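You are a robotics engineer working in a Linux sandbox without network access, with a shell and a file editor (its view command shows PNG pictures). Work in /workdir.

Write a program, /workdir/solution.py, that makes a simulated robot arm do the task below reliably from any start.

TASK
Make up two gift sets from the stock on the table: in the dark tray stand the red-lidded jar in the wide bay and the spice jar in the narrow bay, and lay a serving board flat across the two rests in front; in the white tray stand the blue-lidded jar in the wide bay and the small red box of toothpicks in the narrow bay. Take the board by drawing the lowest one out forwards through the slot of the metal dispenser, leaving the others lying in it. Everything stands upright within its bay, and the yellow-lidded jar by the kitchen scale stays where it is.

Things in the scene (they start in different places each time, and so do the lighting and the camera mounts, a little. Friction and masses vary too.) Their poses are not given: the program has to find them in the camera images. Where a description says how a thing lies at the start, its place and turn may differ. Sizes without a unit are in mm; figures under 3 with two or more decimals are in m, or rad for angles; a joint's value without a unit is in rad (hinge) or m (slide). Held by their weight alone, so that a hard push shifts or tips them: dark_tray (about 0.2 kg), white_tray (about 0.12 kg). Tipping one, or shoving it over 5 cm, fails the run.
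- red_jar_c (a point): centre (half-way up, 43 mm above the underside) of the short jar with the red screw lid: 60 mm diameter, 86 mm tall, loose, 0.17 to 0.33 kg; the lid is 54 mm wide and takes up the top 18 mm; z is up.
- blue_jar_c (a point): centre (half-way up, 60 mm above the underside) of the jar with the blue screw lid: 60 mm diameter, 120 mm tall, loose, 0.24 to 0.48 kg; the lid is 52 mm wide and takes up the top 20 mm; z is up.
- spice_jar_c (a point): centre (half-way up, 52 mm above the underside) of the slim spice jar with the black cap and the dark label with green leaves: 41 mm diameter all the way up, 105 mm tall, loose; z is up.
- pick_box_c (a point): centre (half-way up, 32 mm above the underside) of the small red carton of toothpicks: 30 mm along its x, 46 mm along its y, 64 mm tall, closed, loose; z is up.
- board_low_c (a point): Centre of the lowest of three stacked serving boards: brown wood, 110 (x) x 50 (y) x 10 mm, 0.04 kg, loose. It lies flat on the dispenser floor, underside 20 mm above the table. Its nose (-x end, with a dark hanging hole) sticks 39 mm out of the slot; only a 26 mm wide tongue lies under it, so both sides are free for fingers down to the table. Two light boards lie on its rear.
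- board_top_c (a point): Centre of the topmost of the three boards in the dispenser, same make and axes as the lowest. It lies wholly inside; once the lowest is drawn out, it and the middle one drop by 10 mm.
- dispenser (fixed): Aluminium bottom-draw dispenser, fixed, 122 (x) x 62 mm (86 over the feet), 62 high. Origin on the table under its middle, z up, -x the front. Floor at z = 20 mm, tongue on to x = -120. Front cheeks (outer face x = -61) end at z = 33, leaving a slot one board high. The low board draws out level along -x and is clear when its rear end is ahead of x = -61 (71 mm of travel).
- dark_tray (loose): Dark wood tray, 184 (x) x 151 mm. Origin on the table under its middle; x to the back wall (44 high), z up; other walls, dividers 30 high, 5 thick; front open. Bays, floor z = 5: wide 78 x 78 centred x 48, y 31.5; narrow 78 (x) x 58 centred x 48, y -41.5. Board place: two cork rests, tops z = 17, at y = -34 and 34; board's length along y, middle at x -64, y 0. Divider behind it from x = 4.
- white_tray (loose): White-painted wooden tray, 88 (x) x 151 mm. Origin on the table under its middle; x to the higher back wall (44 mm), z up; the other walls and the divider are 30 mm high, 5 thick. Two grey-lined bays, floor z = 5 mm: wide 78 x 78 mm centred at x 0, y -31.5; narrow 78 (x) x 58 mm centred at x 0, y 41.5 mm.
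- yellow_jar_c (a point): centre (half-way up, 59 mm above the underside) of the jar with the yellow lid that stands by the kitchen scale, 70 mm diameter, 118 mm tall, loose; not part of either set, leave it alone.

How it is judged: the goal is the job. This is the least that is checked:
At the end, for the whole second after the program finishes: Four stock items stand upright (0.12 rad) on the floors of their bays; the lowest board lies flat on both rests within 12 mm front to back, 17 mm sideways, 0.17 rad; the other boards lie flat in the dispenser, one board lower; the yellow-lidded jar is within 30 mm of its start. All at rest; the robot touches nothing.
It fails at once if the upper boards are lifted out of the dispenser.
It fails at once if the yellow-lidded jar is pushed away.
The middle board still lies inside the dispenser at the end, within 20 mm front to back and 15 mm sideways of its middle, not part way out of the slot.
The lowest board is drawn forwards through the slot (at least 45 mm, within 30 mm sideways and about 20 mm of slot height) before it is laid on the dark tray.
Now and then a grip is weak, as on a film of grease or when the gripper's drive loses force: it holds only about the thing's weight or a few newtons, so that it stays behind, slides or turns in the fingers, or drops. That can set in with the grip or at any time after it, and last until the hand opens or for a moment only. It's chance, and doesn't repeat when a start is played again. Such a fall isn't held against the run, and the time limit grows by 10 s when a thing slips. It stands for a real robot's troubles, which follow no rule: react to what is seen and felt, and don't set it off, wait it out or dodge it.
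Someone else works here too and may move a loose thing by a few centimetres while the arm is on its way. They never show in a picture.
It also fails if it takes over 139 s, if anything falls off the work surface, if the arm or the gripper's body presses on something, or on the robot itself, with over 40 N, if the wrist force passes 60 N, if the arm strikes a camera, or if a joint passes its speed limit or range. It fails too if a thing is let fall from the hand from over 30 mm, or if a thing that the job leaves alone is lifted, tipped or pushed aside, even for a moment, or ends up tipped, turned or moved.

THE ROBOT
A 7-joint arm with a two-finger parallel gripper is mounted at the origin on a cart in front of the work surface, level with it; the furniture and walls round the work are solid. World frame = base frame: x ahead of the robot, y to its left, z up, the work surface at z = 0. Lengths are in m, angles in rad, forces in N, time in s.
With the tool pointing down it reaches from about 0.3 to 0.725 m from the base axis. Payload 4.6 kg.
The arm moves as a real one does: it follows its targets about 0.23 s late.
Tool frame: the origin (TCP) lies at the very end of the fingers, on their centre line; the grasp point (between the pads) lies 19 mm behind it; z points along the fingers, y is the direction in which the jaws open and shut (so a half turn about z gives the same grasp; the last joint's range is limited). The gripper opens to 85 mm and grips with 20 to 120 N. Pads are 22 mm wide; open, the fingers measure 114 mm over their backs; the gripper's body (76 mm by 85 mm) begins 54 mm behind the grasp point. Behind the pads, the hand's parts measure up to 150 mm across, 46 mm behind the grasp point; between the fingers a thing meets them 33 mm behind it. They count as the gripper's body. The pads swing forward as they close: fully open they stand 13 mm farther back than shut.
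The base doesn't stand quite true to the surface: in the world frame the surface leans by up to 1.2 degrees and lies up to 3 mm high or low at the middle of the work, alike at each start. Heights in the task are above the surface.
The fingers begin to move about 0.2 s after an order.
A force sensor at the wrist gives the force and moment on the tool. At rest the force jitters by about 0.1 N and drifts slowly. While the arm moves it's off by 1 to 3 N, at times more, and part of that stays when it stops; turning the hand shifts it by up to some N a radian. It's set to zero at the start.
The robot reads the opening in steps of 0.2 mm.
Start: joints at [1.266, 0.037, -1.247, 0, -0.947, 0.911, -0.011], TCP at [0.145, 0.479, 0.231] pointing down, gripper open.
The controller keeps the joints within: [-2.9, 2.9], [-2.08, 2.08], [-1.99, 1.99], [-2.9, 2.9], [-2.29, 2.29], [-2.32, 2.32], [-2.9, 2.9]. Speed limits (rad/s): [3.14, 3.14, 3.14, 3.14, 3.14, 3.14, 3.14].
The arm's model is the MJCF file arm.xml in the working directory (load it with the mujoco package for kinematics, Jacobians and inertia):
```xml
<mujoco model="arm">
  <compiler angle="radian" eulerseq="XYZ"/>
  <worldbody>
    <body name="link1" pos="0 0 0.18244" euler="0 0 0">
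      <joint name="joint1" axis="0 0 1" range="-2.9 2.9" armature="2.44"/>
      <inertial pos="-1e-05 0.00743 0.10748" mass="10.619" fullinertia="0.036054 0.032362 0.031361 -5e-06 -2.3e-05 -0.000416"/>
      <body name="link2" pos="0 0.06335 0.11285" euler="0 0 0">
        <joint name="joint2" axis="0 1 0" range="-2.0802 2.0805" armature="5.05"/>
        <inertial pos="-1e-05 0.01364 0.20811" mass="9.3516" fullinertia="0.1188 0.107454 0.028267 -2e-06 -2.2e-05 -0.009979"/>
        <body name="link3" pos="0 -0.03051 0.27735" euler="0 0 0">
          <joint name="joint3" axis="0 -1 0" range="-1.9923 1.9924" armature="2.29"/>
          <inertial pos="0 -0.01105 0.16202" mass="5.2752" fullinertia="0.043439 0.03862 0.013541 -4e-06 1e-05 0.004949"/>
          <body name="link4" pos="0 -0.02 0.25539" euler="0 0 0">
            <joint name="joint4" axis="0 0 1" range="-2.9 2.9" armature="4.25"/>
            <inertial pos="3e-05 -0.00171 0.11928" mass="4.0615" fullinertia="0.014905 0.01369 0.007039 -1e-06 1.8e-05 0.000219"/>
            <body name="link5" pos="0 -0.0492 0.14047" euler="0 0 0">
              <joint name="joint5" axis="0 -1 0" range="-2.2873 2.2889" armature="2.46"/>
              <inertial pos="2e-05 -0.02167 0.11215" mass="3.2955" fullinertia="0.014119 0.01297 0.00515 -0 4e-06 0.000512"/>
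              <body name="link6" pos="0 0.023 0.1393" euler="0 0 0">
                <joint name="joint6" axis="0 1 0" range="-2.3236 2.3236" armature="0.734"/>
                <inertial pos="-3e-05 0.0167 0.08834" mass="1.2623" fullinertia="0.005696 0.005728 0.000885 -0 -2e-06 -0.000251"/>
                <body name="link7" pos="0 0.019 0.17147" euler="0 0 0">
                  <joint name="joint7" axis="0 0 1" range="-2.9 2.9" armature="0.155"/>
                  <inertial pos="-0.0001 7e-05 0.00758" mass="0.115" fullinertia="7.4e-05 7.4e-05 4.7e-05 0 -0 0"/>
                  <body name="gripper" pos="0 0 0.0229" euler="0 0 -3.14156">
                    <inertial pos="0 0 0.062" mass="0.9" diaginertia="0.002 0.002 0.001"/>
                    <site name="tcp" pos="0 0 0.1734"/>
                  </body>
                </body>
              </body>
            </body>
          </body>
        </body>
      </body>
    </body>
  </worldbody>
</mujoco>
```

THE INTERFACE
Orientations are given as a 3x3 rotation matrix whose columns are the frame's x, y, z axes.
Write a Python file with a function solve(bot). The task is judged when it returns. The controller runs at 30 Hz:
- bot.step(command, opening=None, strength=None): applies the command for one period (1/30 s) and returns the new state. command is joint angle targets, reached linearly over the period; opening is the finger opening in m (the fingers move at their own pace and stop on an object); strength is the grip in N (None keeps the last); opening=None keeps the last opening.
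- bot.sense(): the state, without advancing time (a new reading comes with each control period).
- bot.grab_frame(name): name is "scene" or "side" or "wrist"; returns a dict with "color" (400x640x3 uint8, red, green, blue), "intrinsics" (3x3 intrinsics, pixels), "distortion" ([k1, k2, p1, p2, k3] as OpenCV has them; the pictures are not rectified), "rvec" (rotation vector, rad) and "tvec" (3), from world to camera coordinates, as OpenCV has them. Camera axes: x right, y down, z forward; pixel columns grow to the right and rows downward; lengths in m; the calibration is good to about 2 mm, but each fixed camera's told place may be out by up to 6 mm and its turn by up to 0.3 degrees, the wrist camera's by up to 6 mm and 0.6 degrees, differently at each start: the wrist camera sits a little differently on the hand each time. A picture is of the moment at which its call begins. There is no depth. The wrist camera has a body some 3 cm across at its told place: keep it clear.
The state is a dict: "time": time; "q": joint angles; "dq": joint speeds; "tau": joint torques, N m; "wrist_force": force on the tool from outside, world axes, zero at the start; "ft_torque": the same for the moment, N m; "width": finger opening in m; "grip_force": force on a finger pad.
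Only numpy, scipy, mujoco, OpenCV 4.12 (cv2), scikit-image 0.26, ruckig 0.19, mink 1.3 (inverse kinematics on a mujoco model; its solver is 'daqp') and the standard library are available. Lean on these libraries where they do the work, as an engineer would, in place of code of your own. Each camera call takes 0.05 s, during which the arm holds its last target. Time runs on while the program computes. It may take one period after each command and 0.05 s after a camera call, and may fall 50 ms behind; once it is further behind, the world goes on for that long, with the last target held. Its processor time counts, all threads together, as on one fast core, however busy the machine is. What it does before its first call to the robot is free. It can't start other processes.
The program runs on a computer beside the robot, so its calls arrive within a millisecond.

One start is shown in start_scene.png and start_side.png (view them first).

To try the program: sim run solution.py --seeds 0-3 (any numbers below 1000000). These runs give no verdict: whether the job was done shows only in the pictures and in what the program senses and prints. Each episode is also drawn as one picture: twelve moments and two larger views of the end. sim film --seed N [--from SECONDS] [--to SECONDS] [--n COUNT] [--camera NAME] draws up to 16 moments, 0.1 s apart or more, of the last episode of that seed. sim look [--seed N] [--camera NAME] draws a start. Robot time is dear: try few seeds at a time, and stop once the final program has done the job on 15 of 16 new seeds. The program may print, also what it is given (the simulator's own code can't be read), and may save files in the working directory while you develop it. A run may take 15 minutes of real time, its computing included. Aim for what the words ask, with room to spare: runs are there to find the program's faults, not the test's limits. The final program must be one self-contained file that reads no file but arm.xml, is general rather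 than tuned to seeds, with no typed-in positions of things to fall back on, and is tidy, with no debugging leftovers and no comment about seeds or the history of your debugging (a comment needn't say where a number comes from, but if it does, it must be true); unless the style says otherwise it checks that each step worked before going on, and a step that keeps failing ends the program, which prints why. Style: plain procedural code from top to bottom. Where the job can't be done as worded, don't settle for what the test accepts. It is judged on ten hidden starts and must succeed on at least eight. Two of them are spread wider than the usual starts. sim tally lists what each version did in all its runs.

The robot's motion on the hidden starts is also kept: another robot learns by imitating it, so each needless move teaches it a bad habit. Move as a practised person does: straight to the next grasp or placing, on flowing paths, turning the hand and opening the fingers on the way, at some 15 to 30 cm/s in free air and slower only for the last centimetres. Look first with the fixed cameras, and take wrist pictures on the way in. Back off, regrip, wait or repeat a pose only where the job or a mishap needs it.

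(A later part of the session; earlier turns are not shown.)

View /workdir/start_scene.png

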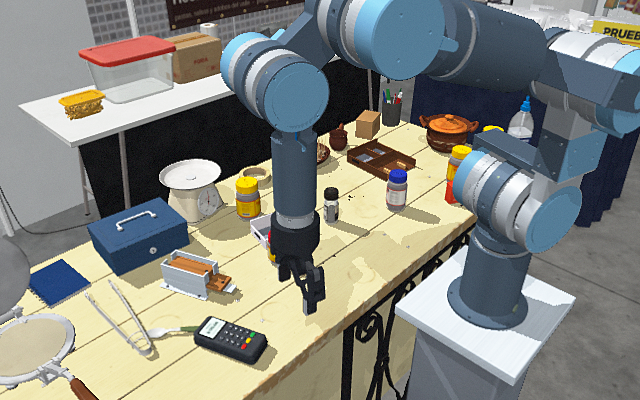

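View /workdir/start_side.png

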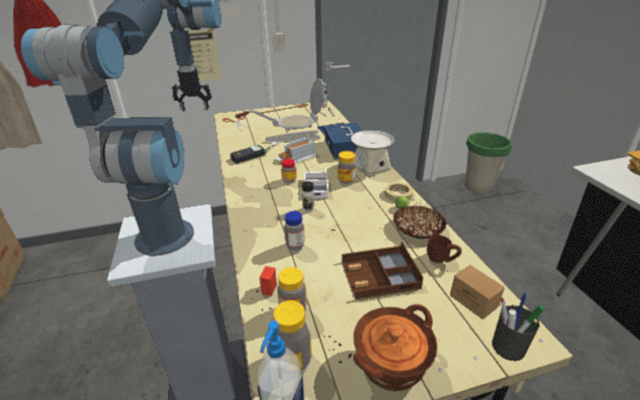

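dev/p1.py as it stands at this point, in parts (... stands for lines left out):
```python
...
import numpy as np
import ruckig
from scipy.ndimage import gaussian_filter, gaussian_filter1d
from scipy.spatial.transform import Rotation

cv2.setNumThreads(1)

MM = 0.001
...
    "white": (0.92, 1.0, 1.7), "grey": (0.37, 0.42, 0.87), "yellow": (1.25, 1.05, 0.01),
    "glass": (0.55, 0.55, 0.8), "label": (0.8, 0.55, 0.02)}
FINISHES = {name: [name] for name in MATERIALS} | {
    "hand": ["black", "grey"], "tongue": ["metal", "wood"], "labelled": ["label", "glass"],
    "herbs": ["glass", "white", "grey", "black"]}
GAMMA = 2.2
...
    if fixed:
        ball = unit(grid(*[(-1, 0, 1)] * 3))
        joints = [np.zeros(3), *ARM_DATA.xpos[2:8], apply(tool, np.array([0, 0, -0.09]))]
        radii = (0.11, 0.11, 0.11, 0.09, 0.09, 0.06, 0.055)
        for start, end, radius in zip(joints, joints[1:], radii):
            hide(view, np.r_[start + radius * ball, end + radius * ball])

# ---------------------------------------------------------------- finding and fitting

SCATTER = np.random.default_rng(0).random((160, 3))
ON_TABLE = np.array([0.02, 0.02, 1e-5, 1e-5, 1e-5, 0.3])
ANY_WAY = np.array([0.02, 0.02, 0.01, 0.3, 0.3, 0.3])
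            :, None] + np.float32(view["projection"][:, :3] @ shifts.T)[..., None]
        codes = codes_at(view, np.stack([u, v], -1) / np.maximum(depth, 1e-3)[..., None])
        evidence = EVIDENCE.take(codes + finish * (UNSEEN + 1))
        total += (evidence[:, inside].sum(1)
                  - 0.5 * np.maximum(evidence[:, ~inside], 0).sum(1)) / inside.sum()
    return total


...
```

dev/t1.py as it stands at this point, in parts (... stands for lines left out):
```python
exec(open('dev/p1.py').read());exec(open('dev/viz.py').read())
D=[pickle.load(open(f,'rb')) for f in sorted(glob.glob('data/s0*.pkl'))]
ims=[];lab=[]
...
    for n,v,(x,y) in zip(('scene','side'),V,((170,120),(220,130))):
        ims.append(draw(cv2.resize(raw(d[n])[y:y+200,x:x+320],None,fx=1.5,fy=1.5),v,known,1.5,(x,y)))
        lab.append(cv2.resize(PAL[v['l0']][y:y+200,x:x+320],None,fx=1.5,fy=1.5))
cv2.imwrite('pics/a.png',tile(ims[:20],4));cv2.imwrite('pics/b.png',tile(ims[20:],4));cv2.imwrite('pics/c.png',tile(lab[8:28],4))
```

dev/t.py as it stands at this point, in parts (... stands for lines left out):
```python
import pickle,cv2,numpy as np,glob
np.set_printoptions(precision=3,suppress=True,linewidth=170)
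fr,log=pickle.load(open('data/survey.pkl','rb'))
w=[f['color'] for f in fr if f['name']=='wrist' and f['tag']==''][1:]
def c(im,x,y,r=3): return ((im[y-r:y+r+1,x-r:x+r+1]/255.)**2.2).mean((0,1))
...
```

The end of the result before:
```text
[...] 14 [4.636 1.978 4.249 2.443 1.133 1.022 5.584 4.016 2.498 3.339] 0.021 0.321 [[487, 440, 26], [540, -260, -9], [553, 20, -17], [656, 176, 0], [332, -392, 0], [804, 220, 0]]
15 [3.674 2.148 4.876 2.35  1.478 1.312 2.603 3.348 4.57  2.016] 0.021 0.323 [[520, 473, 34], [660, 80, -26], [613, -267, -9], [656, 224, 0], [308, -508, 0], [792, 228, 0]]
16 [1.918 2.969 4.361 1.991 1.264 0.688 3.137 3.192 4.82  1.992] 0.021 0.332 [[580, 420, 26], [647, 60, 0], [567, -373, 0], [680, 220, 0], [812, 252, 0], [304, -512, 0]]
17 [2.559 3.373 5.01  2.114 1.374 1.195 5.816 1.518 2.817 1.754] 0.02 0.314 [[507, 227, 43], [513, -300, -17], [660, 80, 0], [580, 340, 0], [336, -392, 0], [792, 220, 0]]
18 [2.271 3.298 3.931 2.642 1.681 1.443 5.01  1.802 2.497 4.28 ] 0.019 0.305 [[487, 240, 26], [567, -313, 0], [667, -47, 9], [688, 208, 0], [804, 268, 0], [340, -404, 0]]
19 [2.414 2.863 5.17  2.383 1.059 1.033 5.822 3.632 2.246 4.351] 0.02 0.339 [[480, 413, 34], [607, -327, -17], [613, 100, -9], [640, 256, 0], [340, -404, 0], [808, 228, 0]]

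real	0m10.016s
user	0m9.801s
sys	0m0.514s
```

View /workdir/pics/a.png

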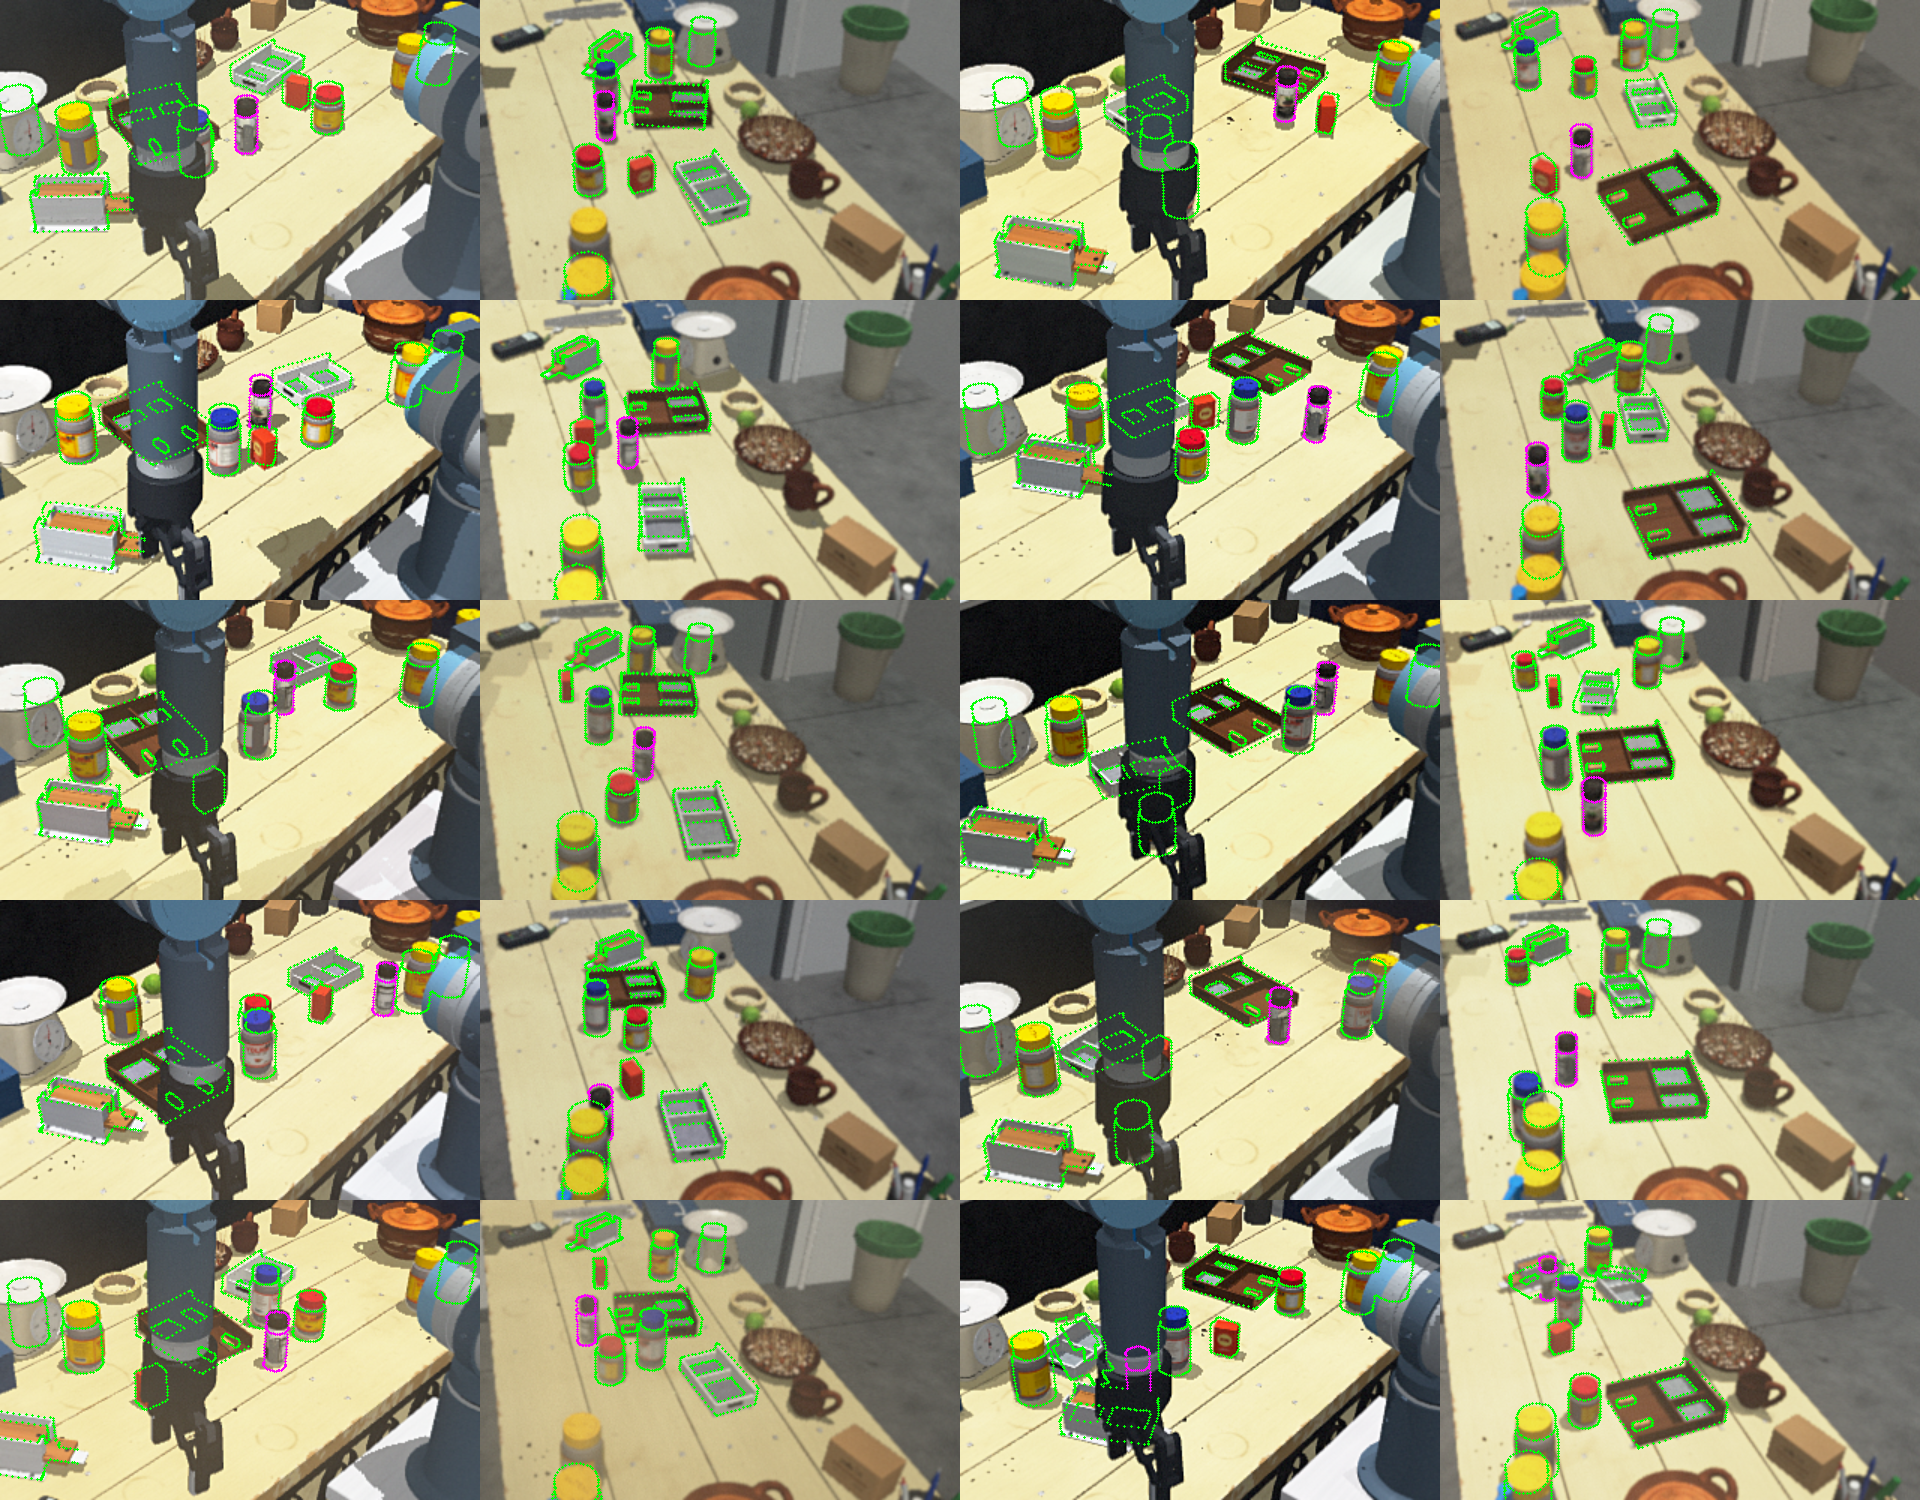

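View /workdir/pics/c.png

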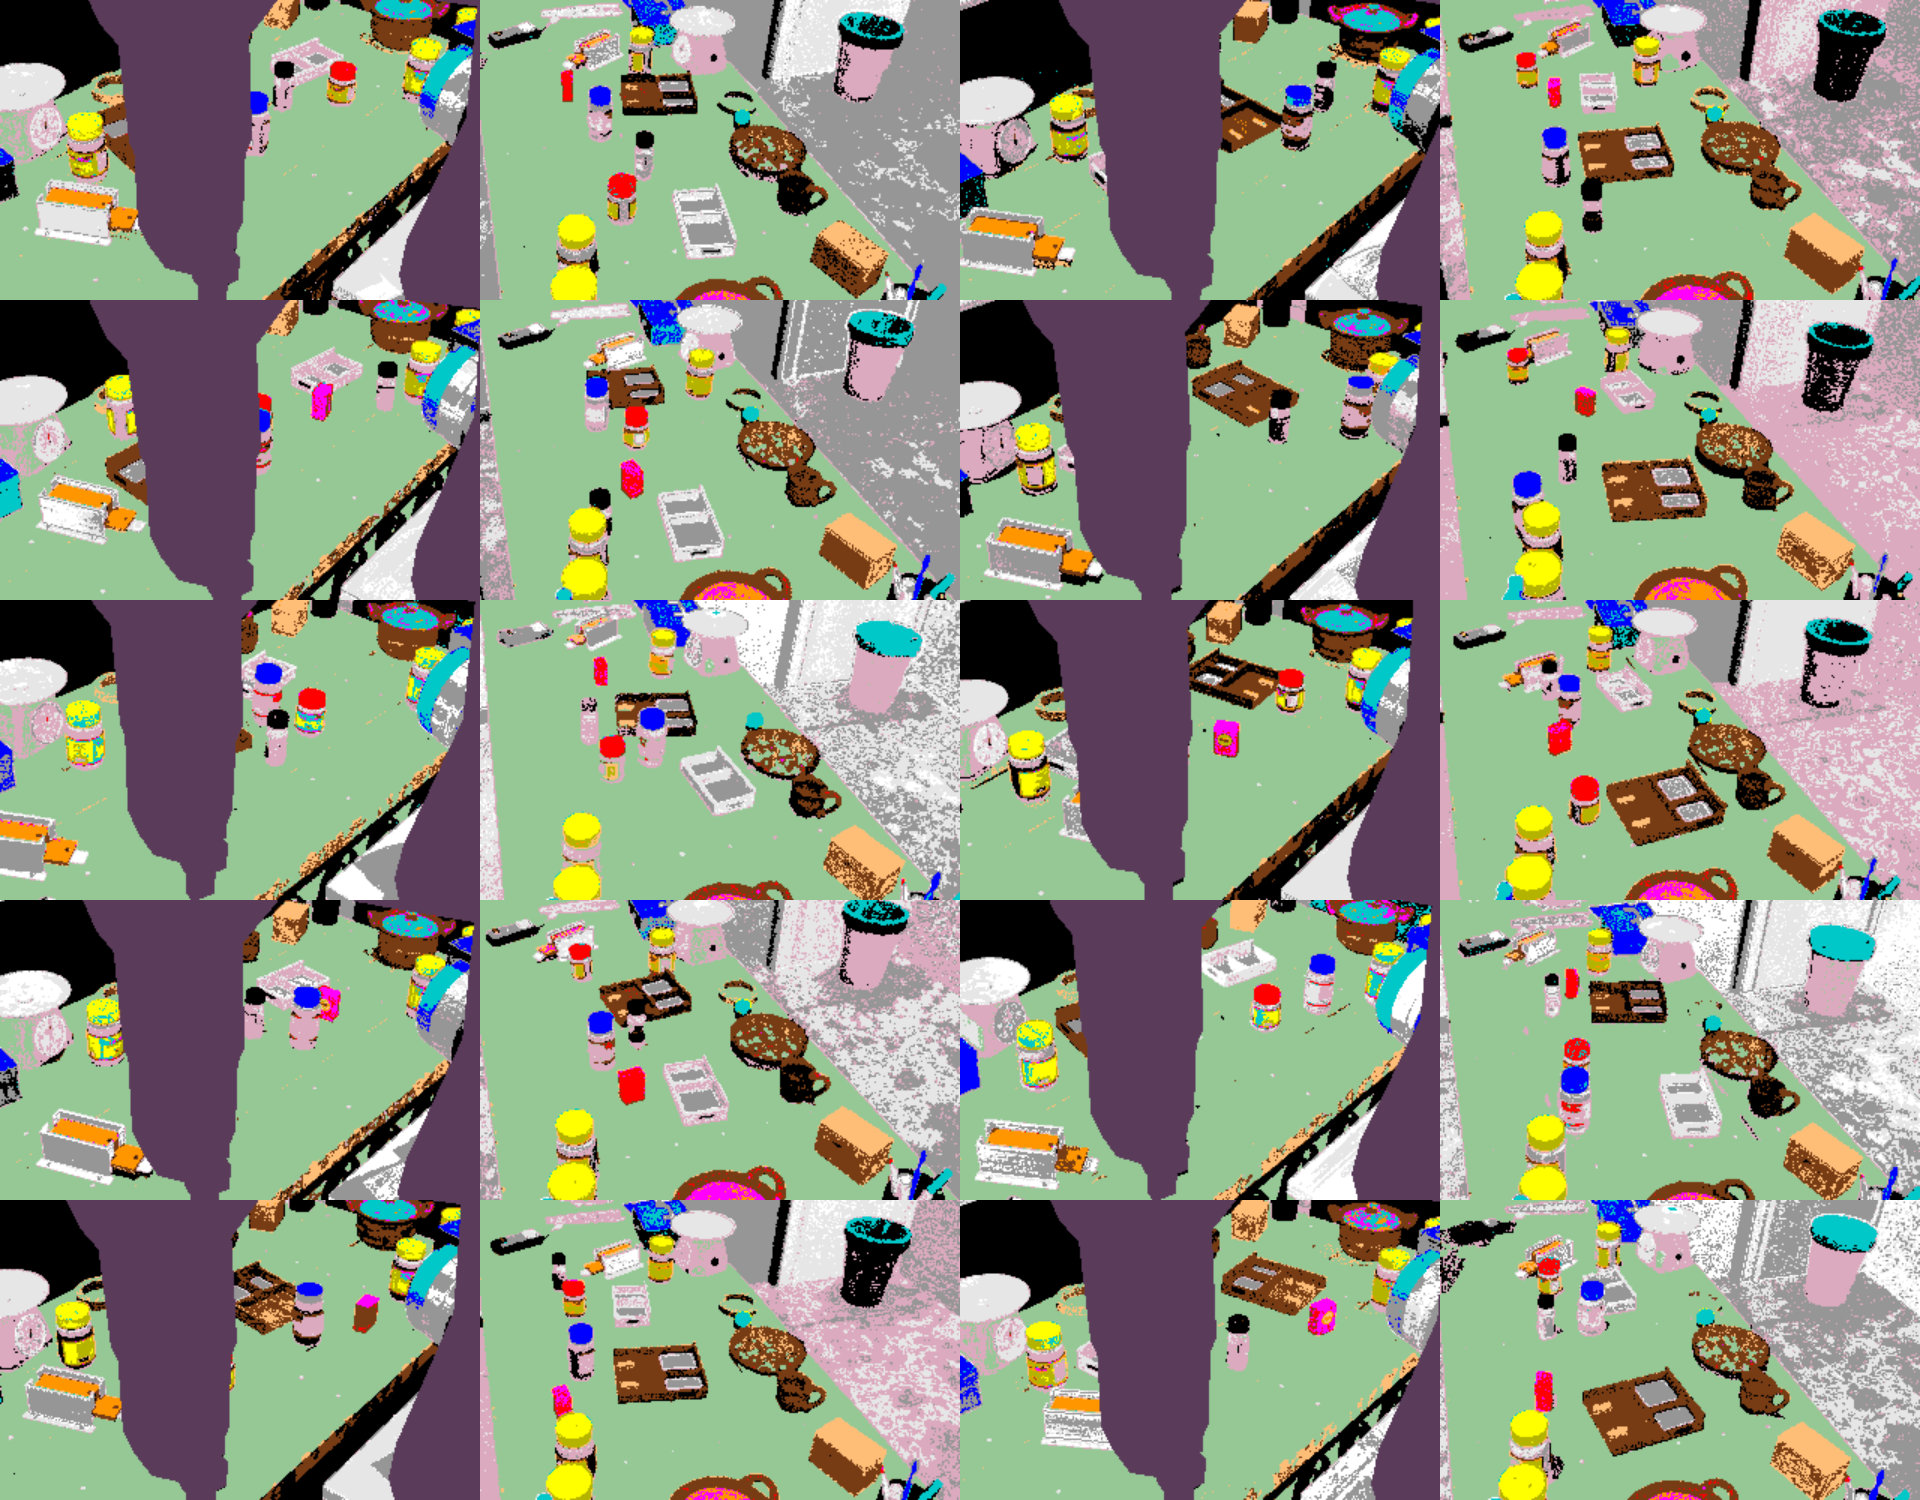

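```bash
cd /workdir; python - <<'E'
s=open('dev/p1.py').read()
def sub(a,b,new):
    global s
    i=s.index(a);j=s.index(b,i);s=s[:i]+new+s[j:]
s=s.replace("from scipy.spatial.transform import Rotation\n","from scipy.spatial.transform import Rotation\nfrom scipy.stats import qmc\n")
s=s.replace("np.random.default_rng(0).random((160, 3))","qmc.Halton(3, scramble=False).random(180)")
sub("        total += (evidence[:, inside]","    return total",'''        weight = inside / np.sqrt(np.bincount(GEOM_FINISH[geoms])[GEOM_FINISH[geoms]] + 3)
        total += (evidence @ weight / weight.sum()
                  - 0.5 * np.maximum(evidence[:, ~inside], 0).sum(1) / inside.sum())
''')
s=s.replace('"labelled": ["label", "glass"]','"labelled": ["yellow", "label", "label", "glass"]')
s=s.replace("0.09, 0.09, 0.06, 0.055)","0.09, 0.09, 0.05, 0.048)")
open('dev/p1.py','w').write(s)
E
python dev/t1.py | cut -c1-200
cat > dev/t2.py <<'E'
exec(open('dev/p1.py').read());exec(open('dev/viz.py').read())
fr,log=pickle.load(open('data/survey.pkl','rb'))
V=[]
for f in fr[:2]:
    v=make_view(f,f['state']);hide_robot(v,f['state'],True);V.append(v)
known={}
for n in list(PARTS)[:-1]:
    sc,p=find_standing(n,V,known);known[n]=p;[explain(n,p,v) for v in V];print(n,xyy(p))
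known['board']=known['dispenser']@BOARD_IN_SLOT
W=[f for f in fr if f['name']=='wrist' and f['state']['width']>.08][1:]
Ms=[]
for f in W:
    v=make_view(f,f['state']);m,s=fit_mount(v);print(m[:3,3]*1e3,np.degrees(cv2.Rodrigues(m[:3,:3])[0].ravel()),s);Ms.append(m)
mount=Ms[1];ims=[];res={}
for f in W:
    v=make_view(f,f['state'],mount);hide_robot(v,f['state'],False)
    for n in known:
        t=time.process_time();sp=ON_TABLE.copy();sp[2]=.01
        o={k:p for k,p in known.items() if k!=n}
        p,s,u=fit(n,known[n],[v],o)
        t=time.process_time()-t
        if s>.4:
            p,s,u=fit(n,p,[v],o);known[n]=p
            pz=fit(n,p,[v],o,sp)[0]
            res.setdefault(n,[]).append(np.r_[xyy(p),s,u[[0,1]]*1e3,pz[2,3]*1e3,t*1e3,len(f['tag'])])
    im=draw(raw(f),v,known);im[v['codes']==UNSEEN,2]=120;ims.append(im)
for n in res:print(n);print(np.array(res[n]).round(2))
cv2.imwrite('pics/b.png',tile(ims[:12],3));cv2.imwrite('pics/c.png',tile(ims[12:],3))
E
python dev/t2.py
```

View /workdir/pics/b.png

```text
0 [ 1.975  2.575  4.61   2.877  1.189 -0.25   2.687  2.918  5.08   3.943] 0.033 1.304 [[560, 300, 34], [633, 13, -17], [600, -287, 9], [668, 192, 0], [336, -416, 0], [808, 208, 0]]
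1 [ 2.456  1.703  4.409  1.743  1.678 -0.024  4.466  2.95   2.814  4.066] 0.063 1.254 [[487, 407, 26], [573, -327, 9], [667, -20, -9], [692, 188, 0], [340, -400, 0], [816, 212, 0]]
2 [ 4.135  3.117  4.275  2.156  1.366 -0.302  2.887  4.063  4.911  3.325] 0.063 1.353 [[473, 360, 26], [647, 40, -9], [513, -307, -9], [692, 196, 0], [336, -400, 0], [320, -512, 0]]
3 [4.728 2.877 3.701 2.391 1.52  0.204 5.412 2.944 2.605 4.404] 0.063 1.244 [[627, 233, 26], [620, -367, 0], [653, -40, -9], [672, 120, 0], [340, -396, 0], [816, 224, 0]]
4 [5.074 3.333 1.611 2.634 1.559 0.159 3.426 3.626 4.624 4.088] 0.063 1.247 [[547, 340, 34], [647, 93, -17], [587, -360, -9], [640, 244, 0], [336, -412, 0], [800, 216, 0]]
5 [3.575 1.968 2.579 1.735 1.242 0.416 4.161 0.594 2.517 4.033] 0.064 1.232 [[560, 413, 34], [560, -140, -9], [573, 120, -17], [712, 156, 0], [336, -384, 0], [312, -504, 0]]
6 [ 4.461  2.417  5.699  2.759  1.805 -0.316  2.938  3.737  4.605  2.747] 0.063 1.235 [[587, 320, 17], [553, 147, -9], [547, -360, -9], [736, 80, 0], [340, -388, 0], [340, -464, 0]]
7 [2.867 1.762 2.296 2.983 1.155 0.953 5.409 2.152 2.126 3.819] 0.064 1.282 [[493, 380, 26], [580, -273, -9], [653, 100, 0], [660, 236, 0], [332, -396, 0], [784, 272, 0]]
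8 [4.971 2.577 2.258 1.324 0.623 0.274 1.889 2.679 3.582 3.326] 0.063 1.287 [[540, 467, 34], [580, 27, -9], [640, -233, 9], [668, 228, 0], [336, -384, 0], [816, 240, 0]]
9 [ 2.496  3.366  5.084  2.587  1.616 -0.163  4.843  1.069  2.984  1.501] 0.077 1.217 [[460, 233, 17], [600, -313, 9], [660, 113, 0], [632, 252, 0], [332, -412, 0], [608, 88, 0]]
10 [4.967 1.589 4.022 1.835 1.221 0.951 2.336 3.236 3.937 3.992] 0.063 1.213 [[480, 367, 26], [600, 40, 0], [593, -300, -9], [696, 164, 0], [312, -508, 0], [332, -400, 0]]
11 [4.11  1.814 1.856 1.757 0.628 0.343 3.639 3.83  5.384 1.883] 0.05 1.242 [[467, 433, 34], [647, 93, -9], [640, -300, -9], [624, 280, 0], [344, -408, 0], [816, 244, 0]]
12 [3.651 2.187 3.338 2.537 1.76  0.35  4.873 3.247 2.429 1.537] 0.077 1.428 [[587, 300, 26], [547, -200, -9], [560, 73, -17], [680, 200, 0], [332, -396, 0], [788, 268, 0]]
13 [ 2.911  1.3    4.567  2.085  1.692 -0.007  5.58   2.906  2.416  4.031] 0.077 1.451 [[507, 287, 26], [560, -320, 9], [627, 100, 9], [656, 244, 0], [332, -400, 0], [312, -516, 0]]
14 [ 5.006  1.721  3.647  2.539  1.536 -0.126  5.437  3.846  2.739  3.539] 0.079 1.564 [[487, 440, 26], [540, -260, -9], [553, 20, -17], [656, 180, 0], [328, -396, 0], [780, 240, 0]]
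15 [3.961 3.07  4.776 2.319 1.392 0.183 3.043 3.427 4.908 1.821] 0.063 1.374 [[520, 473, 34], [667, 80, -17], [607, -267, -9], [660, 224, 0], [332, -416, 0], [800, 220, 0]]
16 [2.329 3.442 3.551 1.329 0.826 0.141 3.438 3.225 4.88  1.823] 0.077 1.428 [[593, 427, 26], [660, 67, 0], [573, -373, 9], [676, 224, 0], [332, -400, 0], [812, 220, 0]]
17 [2.475 3.895 4.6   1.797 1.043 0.005 5.97  1.419 3.142 1.806] 0.077 1.413 [[507, 220, 43], [513, -300, -9], [667, 87, 0], [580, 336, 0], [336, -424, 0], [792, 216, 0]]
18 [2.411 3.152 4.767 2.515 1.745 0.426 4.623 1.938 2.685 4.12 ] 0.078 1.486 [[493, 247, 26], [567, -313, -9], [667, -47, 9], [684, 204, 0], [336, -412, 0], [804, 240, 0]]
19 [ 2.367  3.055  4.71   2.206  1.019 -0.092  5.725  3.972  2.716  4.272] 0.064 1.488 [[480, 413, 34], [607, -333, -9], [613, 107, 0], [644, 248, 0], [340, -388, 0], [812, 228, 0]]
blue_jar [460.  36.   0.   0.]
red_jar [ 388. -152.    0.    0.]
pick_box [424.  -24.    0.   68.2]
yellow_jar_1 [692. 196.   0.   0.]
yellow_jar_2 [ 336. -400.    0.    0.]
yellow_jar_3 [ 320. -512.    0.    0.]
dark_tray [646.7  40.    0.   -8.6]
dispenser [473.3 360.    0.   25.8]
white_tray [ 513.3 -306.7    0.    -8.6]
spice_jar [ 500. -116.    0.    0.]
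[-3.154 -5.028 -1.029] [ 0.069 -0.019  0.144] 0.8
[-2.51  -4.872 -1.593] [ 0.067 -0.031  0.082] 0.9666666666666667
[-2.965 -5.491 -0.734] [ 0.079 -0.058 -0.038] 0.9
[-3.176 -5.473 -1.13 ] [ 0.077 -0.063 -0.075] 0.9
[-2.95  -5.237 -0.697] [ 0.076 -0.066 -0.077] 0.8833333333333333
[-2.973 -5.36  -0.755] [ 0.077 -0.064 -0.07 ] 0.85
[-3.026 -5.528 -0.653] [ 0.079 -0.057 -0.036] 0.8166666666666667
[-2.998 -5.252 -0.314] [ 0.078 -0.064 -0.073] 0.8666666666666667
[-2.909 -4.344 -0.618] [ 0.062 -0.039  0.075] 0.8166666666666667
[-3.63  -6.156 -2.15 ] [ 0.083 -0.057 -0.   ] 0.6666666666666666
[-3.03  -5.426 -0.432] [ 0.08  -0.065 -0.074] 0.8333333333333334
[-2.929 -5.208 -0.654] [ 0.076 -0.04   0.052] 0.7666666666666667
[-3.008 -5.275 -0.579] [ 0.077 -0.066 -0.073] 0.8666666666666667
[-2.992 -5.499 -0.709] [ 0.079 -0.057 -0.031] 0.8666666666666667
[-2.613 -4.77   0.694] [ 0.074 -0.057 -0.076] 0.8666666666666667
[-3.379 -5.14  -0.042] [ 0.073 -0.078 -0.102] 0.7
[-2.358 -4.869 -1.806] [ 0.066 -0.04   0.071] 0.8
[-2.784 -5.053  0.613] [ 0.076 -0.052 -0.068] 0.6666666666666666
[-2.831 -5.294 -0.684] [ 0.074 -0.075 -0.1  ] 0.9166666666666666
blue_jar
[[458.7   32.7   -0.    -0.     0.69   0.41   0.88  -9.26   3.67   0.  ]
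 [457.2   25.5   -0.     0.5    0.79   0.65   1.19   3.28   3.14   0.  ]
 [456.9   24.3   -0.     1.6    0.64   0.66   0.67 -10.69   3.04   6.  ]
 [460.9   32.8   -0.     6.4    0.73   0.34   0.49   1.24   3.22   0.  ]
 [463.4   30.3   -0.    12.3    0.92   0.42   0.35  -4.79   3.21   0.  ]
 [465.7   31.6   -0.    19.2    0.82   0.48   0.31  -5.63   3.26   6.  ]
 [455.6   32.2   -0.    19.     0.96   0.99   0.72  -1.76   3.5    0.  ]
 [464.8   35.4   -0.     9.3    0.63   0.43   0.31  -5.2    3.67   0.  ]
 [462.2   31.9   -0.    -7.2    0.68   0.38   0.31  -5.2    3.56   0.  ]
 [460.    31.1   -0.   -25.8    0.56   0.77   0.68 -10.49   3.69   6.  ]
 [463.9   30.    -0.   -17.5    0.8    0.35   0.39  -5.39   3.27   0.  ]
 [464.3   28.7   -0.    -5.8    0.69   0.26   0.43  -6.15   3.33   0.  ]
 [464.8   32.2   -0.    -4.     0.66   0.41   0.98  -8.59   5.28   6.  ]
 [464.7   28.    -0.    -9.6    0.77   0.38   0.65  -8.48   3.66   0.  ]]
yellow_jar_1
[[696.4  177.1    0.     3.4    0.89   0.79   0.81   2.47   2.6    0.  ]
 [696.9  189.1    0.   -10.5    0.69   0.32   0.73   6.45   2.35   0.  ]
 [700.   188.3    0.    -5.4    1.     0.8    0.47   3.56   2.57   0.  ]
 [697.5  190.     0.   -19.8    0.65   0.56   1.11   9.9    3.47   6.  ]]
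dark_tray
[[636.    29.7   -0.   -13.     0.79   0.52   0.77  -6.34   3.93   0.  ]
 [636.8   30.8   -0.   -12.2    0.79   0.39   0.72  -5.71   3.58   0.  ]
 [639.5   30.6   -0.   -12.6    0.82   0.38   0.73  -4.05   3.45   0.  ]
 [640.3   30.9   -0.   -13.3    0.85   0.32   0.27  -1.51   3.53   6.  ]
 [638.6   32.2   -0.   -12.8    0.86   0.23   0.19  -1.25   3.69   0.  ]
 [639.1   34.4   -0.   -12.7    0.96   0.27   0.21  -2.38   4.29   0.  ]
 [636.9   31.8   -0.   -13.1    0.84   0.27   0.26  -1.9    3.88   0.  ]
 [637.2   30.8   -0.   -12.8    0.78   0.27   0.29  -2.33   4.02   6.  ]
 [640.2   30.2   -0.   -12.6    0.68   0.35   0.73  -4.88   3.67   0.  ]
 [641.2   29.1   -0.   -12.6    0.7    0.35   0.77   0.62   3.43   0.  ]
 [642.4   28.    -0.   -12.4    0.64   0.3    0.62  -0.53   4.09   6.  ]
 [637.    29.2   -0.   -12.7    0.83   0.98   0.8   -0.24   4.5    6.  ]
 [641.    27.9   -0.   -12.8    0.78   0.3    0.37  -1.43   4.42   0.  ]]
dispenser
[[479.9  346.6    0.    29.3    0.61   0.34   0.28   2.93   4.31   0.  ]
 [479.7  347.2   -0.    29.4    0.62   0.28   0.24  -1.53   3.4    0.  ]
 [478.2  344.8   -0.    29.3    0.51   0.28   0.29  -1.8    4.52   0.  ]
 [479.   344.1   -0.    29.5    0.68   0.32   0.34  -0.44   4.08   6.  ]
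 [480.7  345.5   -0.    28.8    0.72   0.34   0.39  -0.83   3.76   0.  ]
 [485.3  344.3   -0.    28.2    0.65   0.62   0.71   6.88   3.76   0.  ]
 [485.3  344.2   -0.    28.9    0.57   1.05   0.84  -0.04   4.2    6.  ]
 [482.8  340.4   -0.    27.1    0.67   2.34   1.72   3.86   5.04   0.  ]
 [456.5  354.2   -0.    45.4    0.5    3.61   3.26  -7.92   4.83   0.  ]]
red_jar
[[ 381.9  -167.5     0.     -0.7     0.81    0.97    1.21    6.43    2.56    0.  ]
 [ 388.9  -159.8    -0.      0.4     0.77    0.54    0.54   -9.12    2.44    0.  ]
 [ 384.4  -164.8    -0.      0.2     0.8     1.05    1.19    0.83    2.29    6.  ]
 [ 387.9  -160.6    -0.      2.1     0.63    0.54    0.37   -7.87    2.71    6.  ]
 [ 388.9  -160.3    -0.      2.3     0.58    0.61    0.62  -14.17    2.55    0.  ]
 [ 406.   -169.8    -0.      7.      0.78    0.47    0.34   -7.3     2.75    0.  ]
 [ 407.6  -170.7    -0.      5.3     0.76    0.54    0.36   -7.87    2.99    6.  ]
 [ 405.2  -166.     -0.      9.2     0.82    0.71    0.72    3.63    2.5     0.  ]
 [ 408.5  -167.6    -0.      6.1     0.57    0.45    0.35   -7.16    2.79    0.  ]
 [ 405.1  -168.     -0.      3.4     0.83    0.48    0.65   -7.7     2.76    6.  ]
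 [ 406.   -169.5    -0.      3.8     0.79    0.56    0.49   -9.6     2.71    0.  ]]
pick_box
[[418.5  -33.8    0.    73.3    1.     0.62   0.84   1.15   2.04   0.  ]
 [420.7  -34.5   -0.    76.     1.     0.69   0.49  -3.4    2.12   0.  ]
 [422.4  -33.4   -0.    75.4    0.98   0.74   0.44  -5.35   2.05   6.  ]
 [419.3  -32.7   -0.    74.5    0.92   0.66   0.3   -4.99   2.18   0.  ]
 [419.1  -34.6   -0.    72.5    0.98   0.9    0.5   -3.23   2.19   6.  ]
 [421.7  -34.4   -0.    73.5    1.     0.67   0.43  -1.49   2.09   0.  ]
 [422.3  -35.2   -0.    72.4    1.     0.51   0.54  -4.43   1.83   0.  ]
 [423.7  -36.5   -0.    71.2    1.     0.53   0.58  -5.04   1.86   6.  ]
 [426.1  -35.1   -0.    73.6    0.83   0.93   1.13  -6.72   1.85   0.  ]
 [422.5  -35.5   -0.    72.7    1.     0.75   1.02  -4.68   2.41   0.  ]]
spice_jar
[[ 493.2  -126.3     0.      0.6     0.85    0.6     0.92    2.44    2.59    0.  ]
 [ 497.3  -122.6    -0.     -9.5     0.89    0.3     0.42   -6.15    2.43    0.  ]
 [ 499.4  -121.4    -0.    -16.8     0.75    0.39    0.38   -8.15    2.45    6.  ]
 [ 495.5  -120.9    -0.    -17.1     0.75    0.46    0.25  -13.27    3.09    0.  ]
 [ 497.7  -122.3    -0.    -21.      0.75    0.38    0.28   -6.26    2.84    6.  ]
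 [ 498.4  -122.6    -0.    -23.3     0.85    0.33    0.37   -7.75    2.5     0.  ]
 [ 499.4  -123.3    -0.    -23.3     0.61    0.49    0.41   -8.64    2.7     0.  ]
 [ 500.3  -123.9    -0.     -2.9     0.84    0.28    0.34   -8.95    2.57    6.  ]
 [ 501.1  -121.2    -0.      8.9     0.63    0.28    0.47   -7.41    2.47    0.  ]
 [ 499.4  -120.6    -0.      4.      0.67    0.66    1.18  -10.59    2.67    6.  ]
 [ 499.7  -123.8    -0.     -2.5     0.89    0.36    0.47  -11.32    2.8     0.  ]]
white_tray
[[ 507.2  -320.7    -0.    -13.5     0.86    0.41    0.46   -1.42    3.63    0.  ]
 [ 508.1  -319.9    -0.    -13.9     0.86    0.87    0.59   -0.75    3.45    6.  ]
 [ 507.9  -319.6    -0.    -13.2     0.97    1.2     0.61   -2.05    2.99    0.  ]
 [ 508.   -320.8    -0.    -13.6     0.87    0.27    0.42   -1.75    3.26    0.  ]
 [ 509.   -320.8    -0.    -13.4     0.77    0.26    0.35   -1.68    3.17    0.  ]
 [ 510.2  -321.7    -0.    -13.4     0.9     0.25    0.31   -1.44    3.3     6.  ]
 [ 511.7  -319.6    -0.    -13.7     0.72    0.21    0.3     0.01    3.34    0.  ]
 [ 511.2  -318.2    -0.    -13.7     0.85    0.26    0.3    -1.68    2.72    0.  ]
 [ 508.6  -320.8    -0.    -13.8     0.77    0.26    0.3     0.88    2.95    0.  ]
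 [ 508.9  -319.7    -0.    -13.5     0.71    0.34    0.33    2.34    3.42    6.  ]
 [ 509.4  -321.1    -0.    -13.6     0.84    0.3     0.25    0.6     3.59    0.  ]]
board
[[446.2  321.2   20.    28.     1.     0.92   1.69  17.97   2.04   0.  ]
 [447.7  323.5   20.    29.5    0.96   0.85   1.52  17.26   1.8    6.  ]]
yellow_jar_2
[[ 327.6  -422.1     0.     -4.8     0.86    0.69    0.5     2.9     2.49    6.  ]
 [ 327.3  -424.6     0.    -19.1     0.95    0.6     0.56    2.31    3.11    0.  ]]
```

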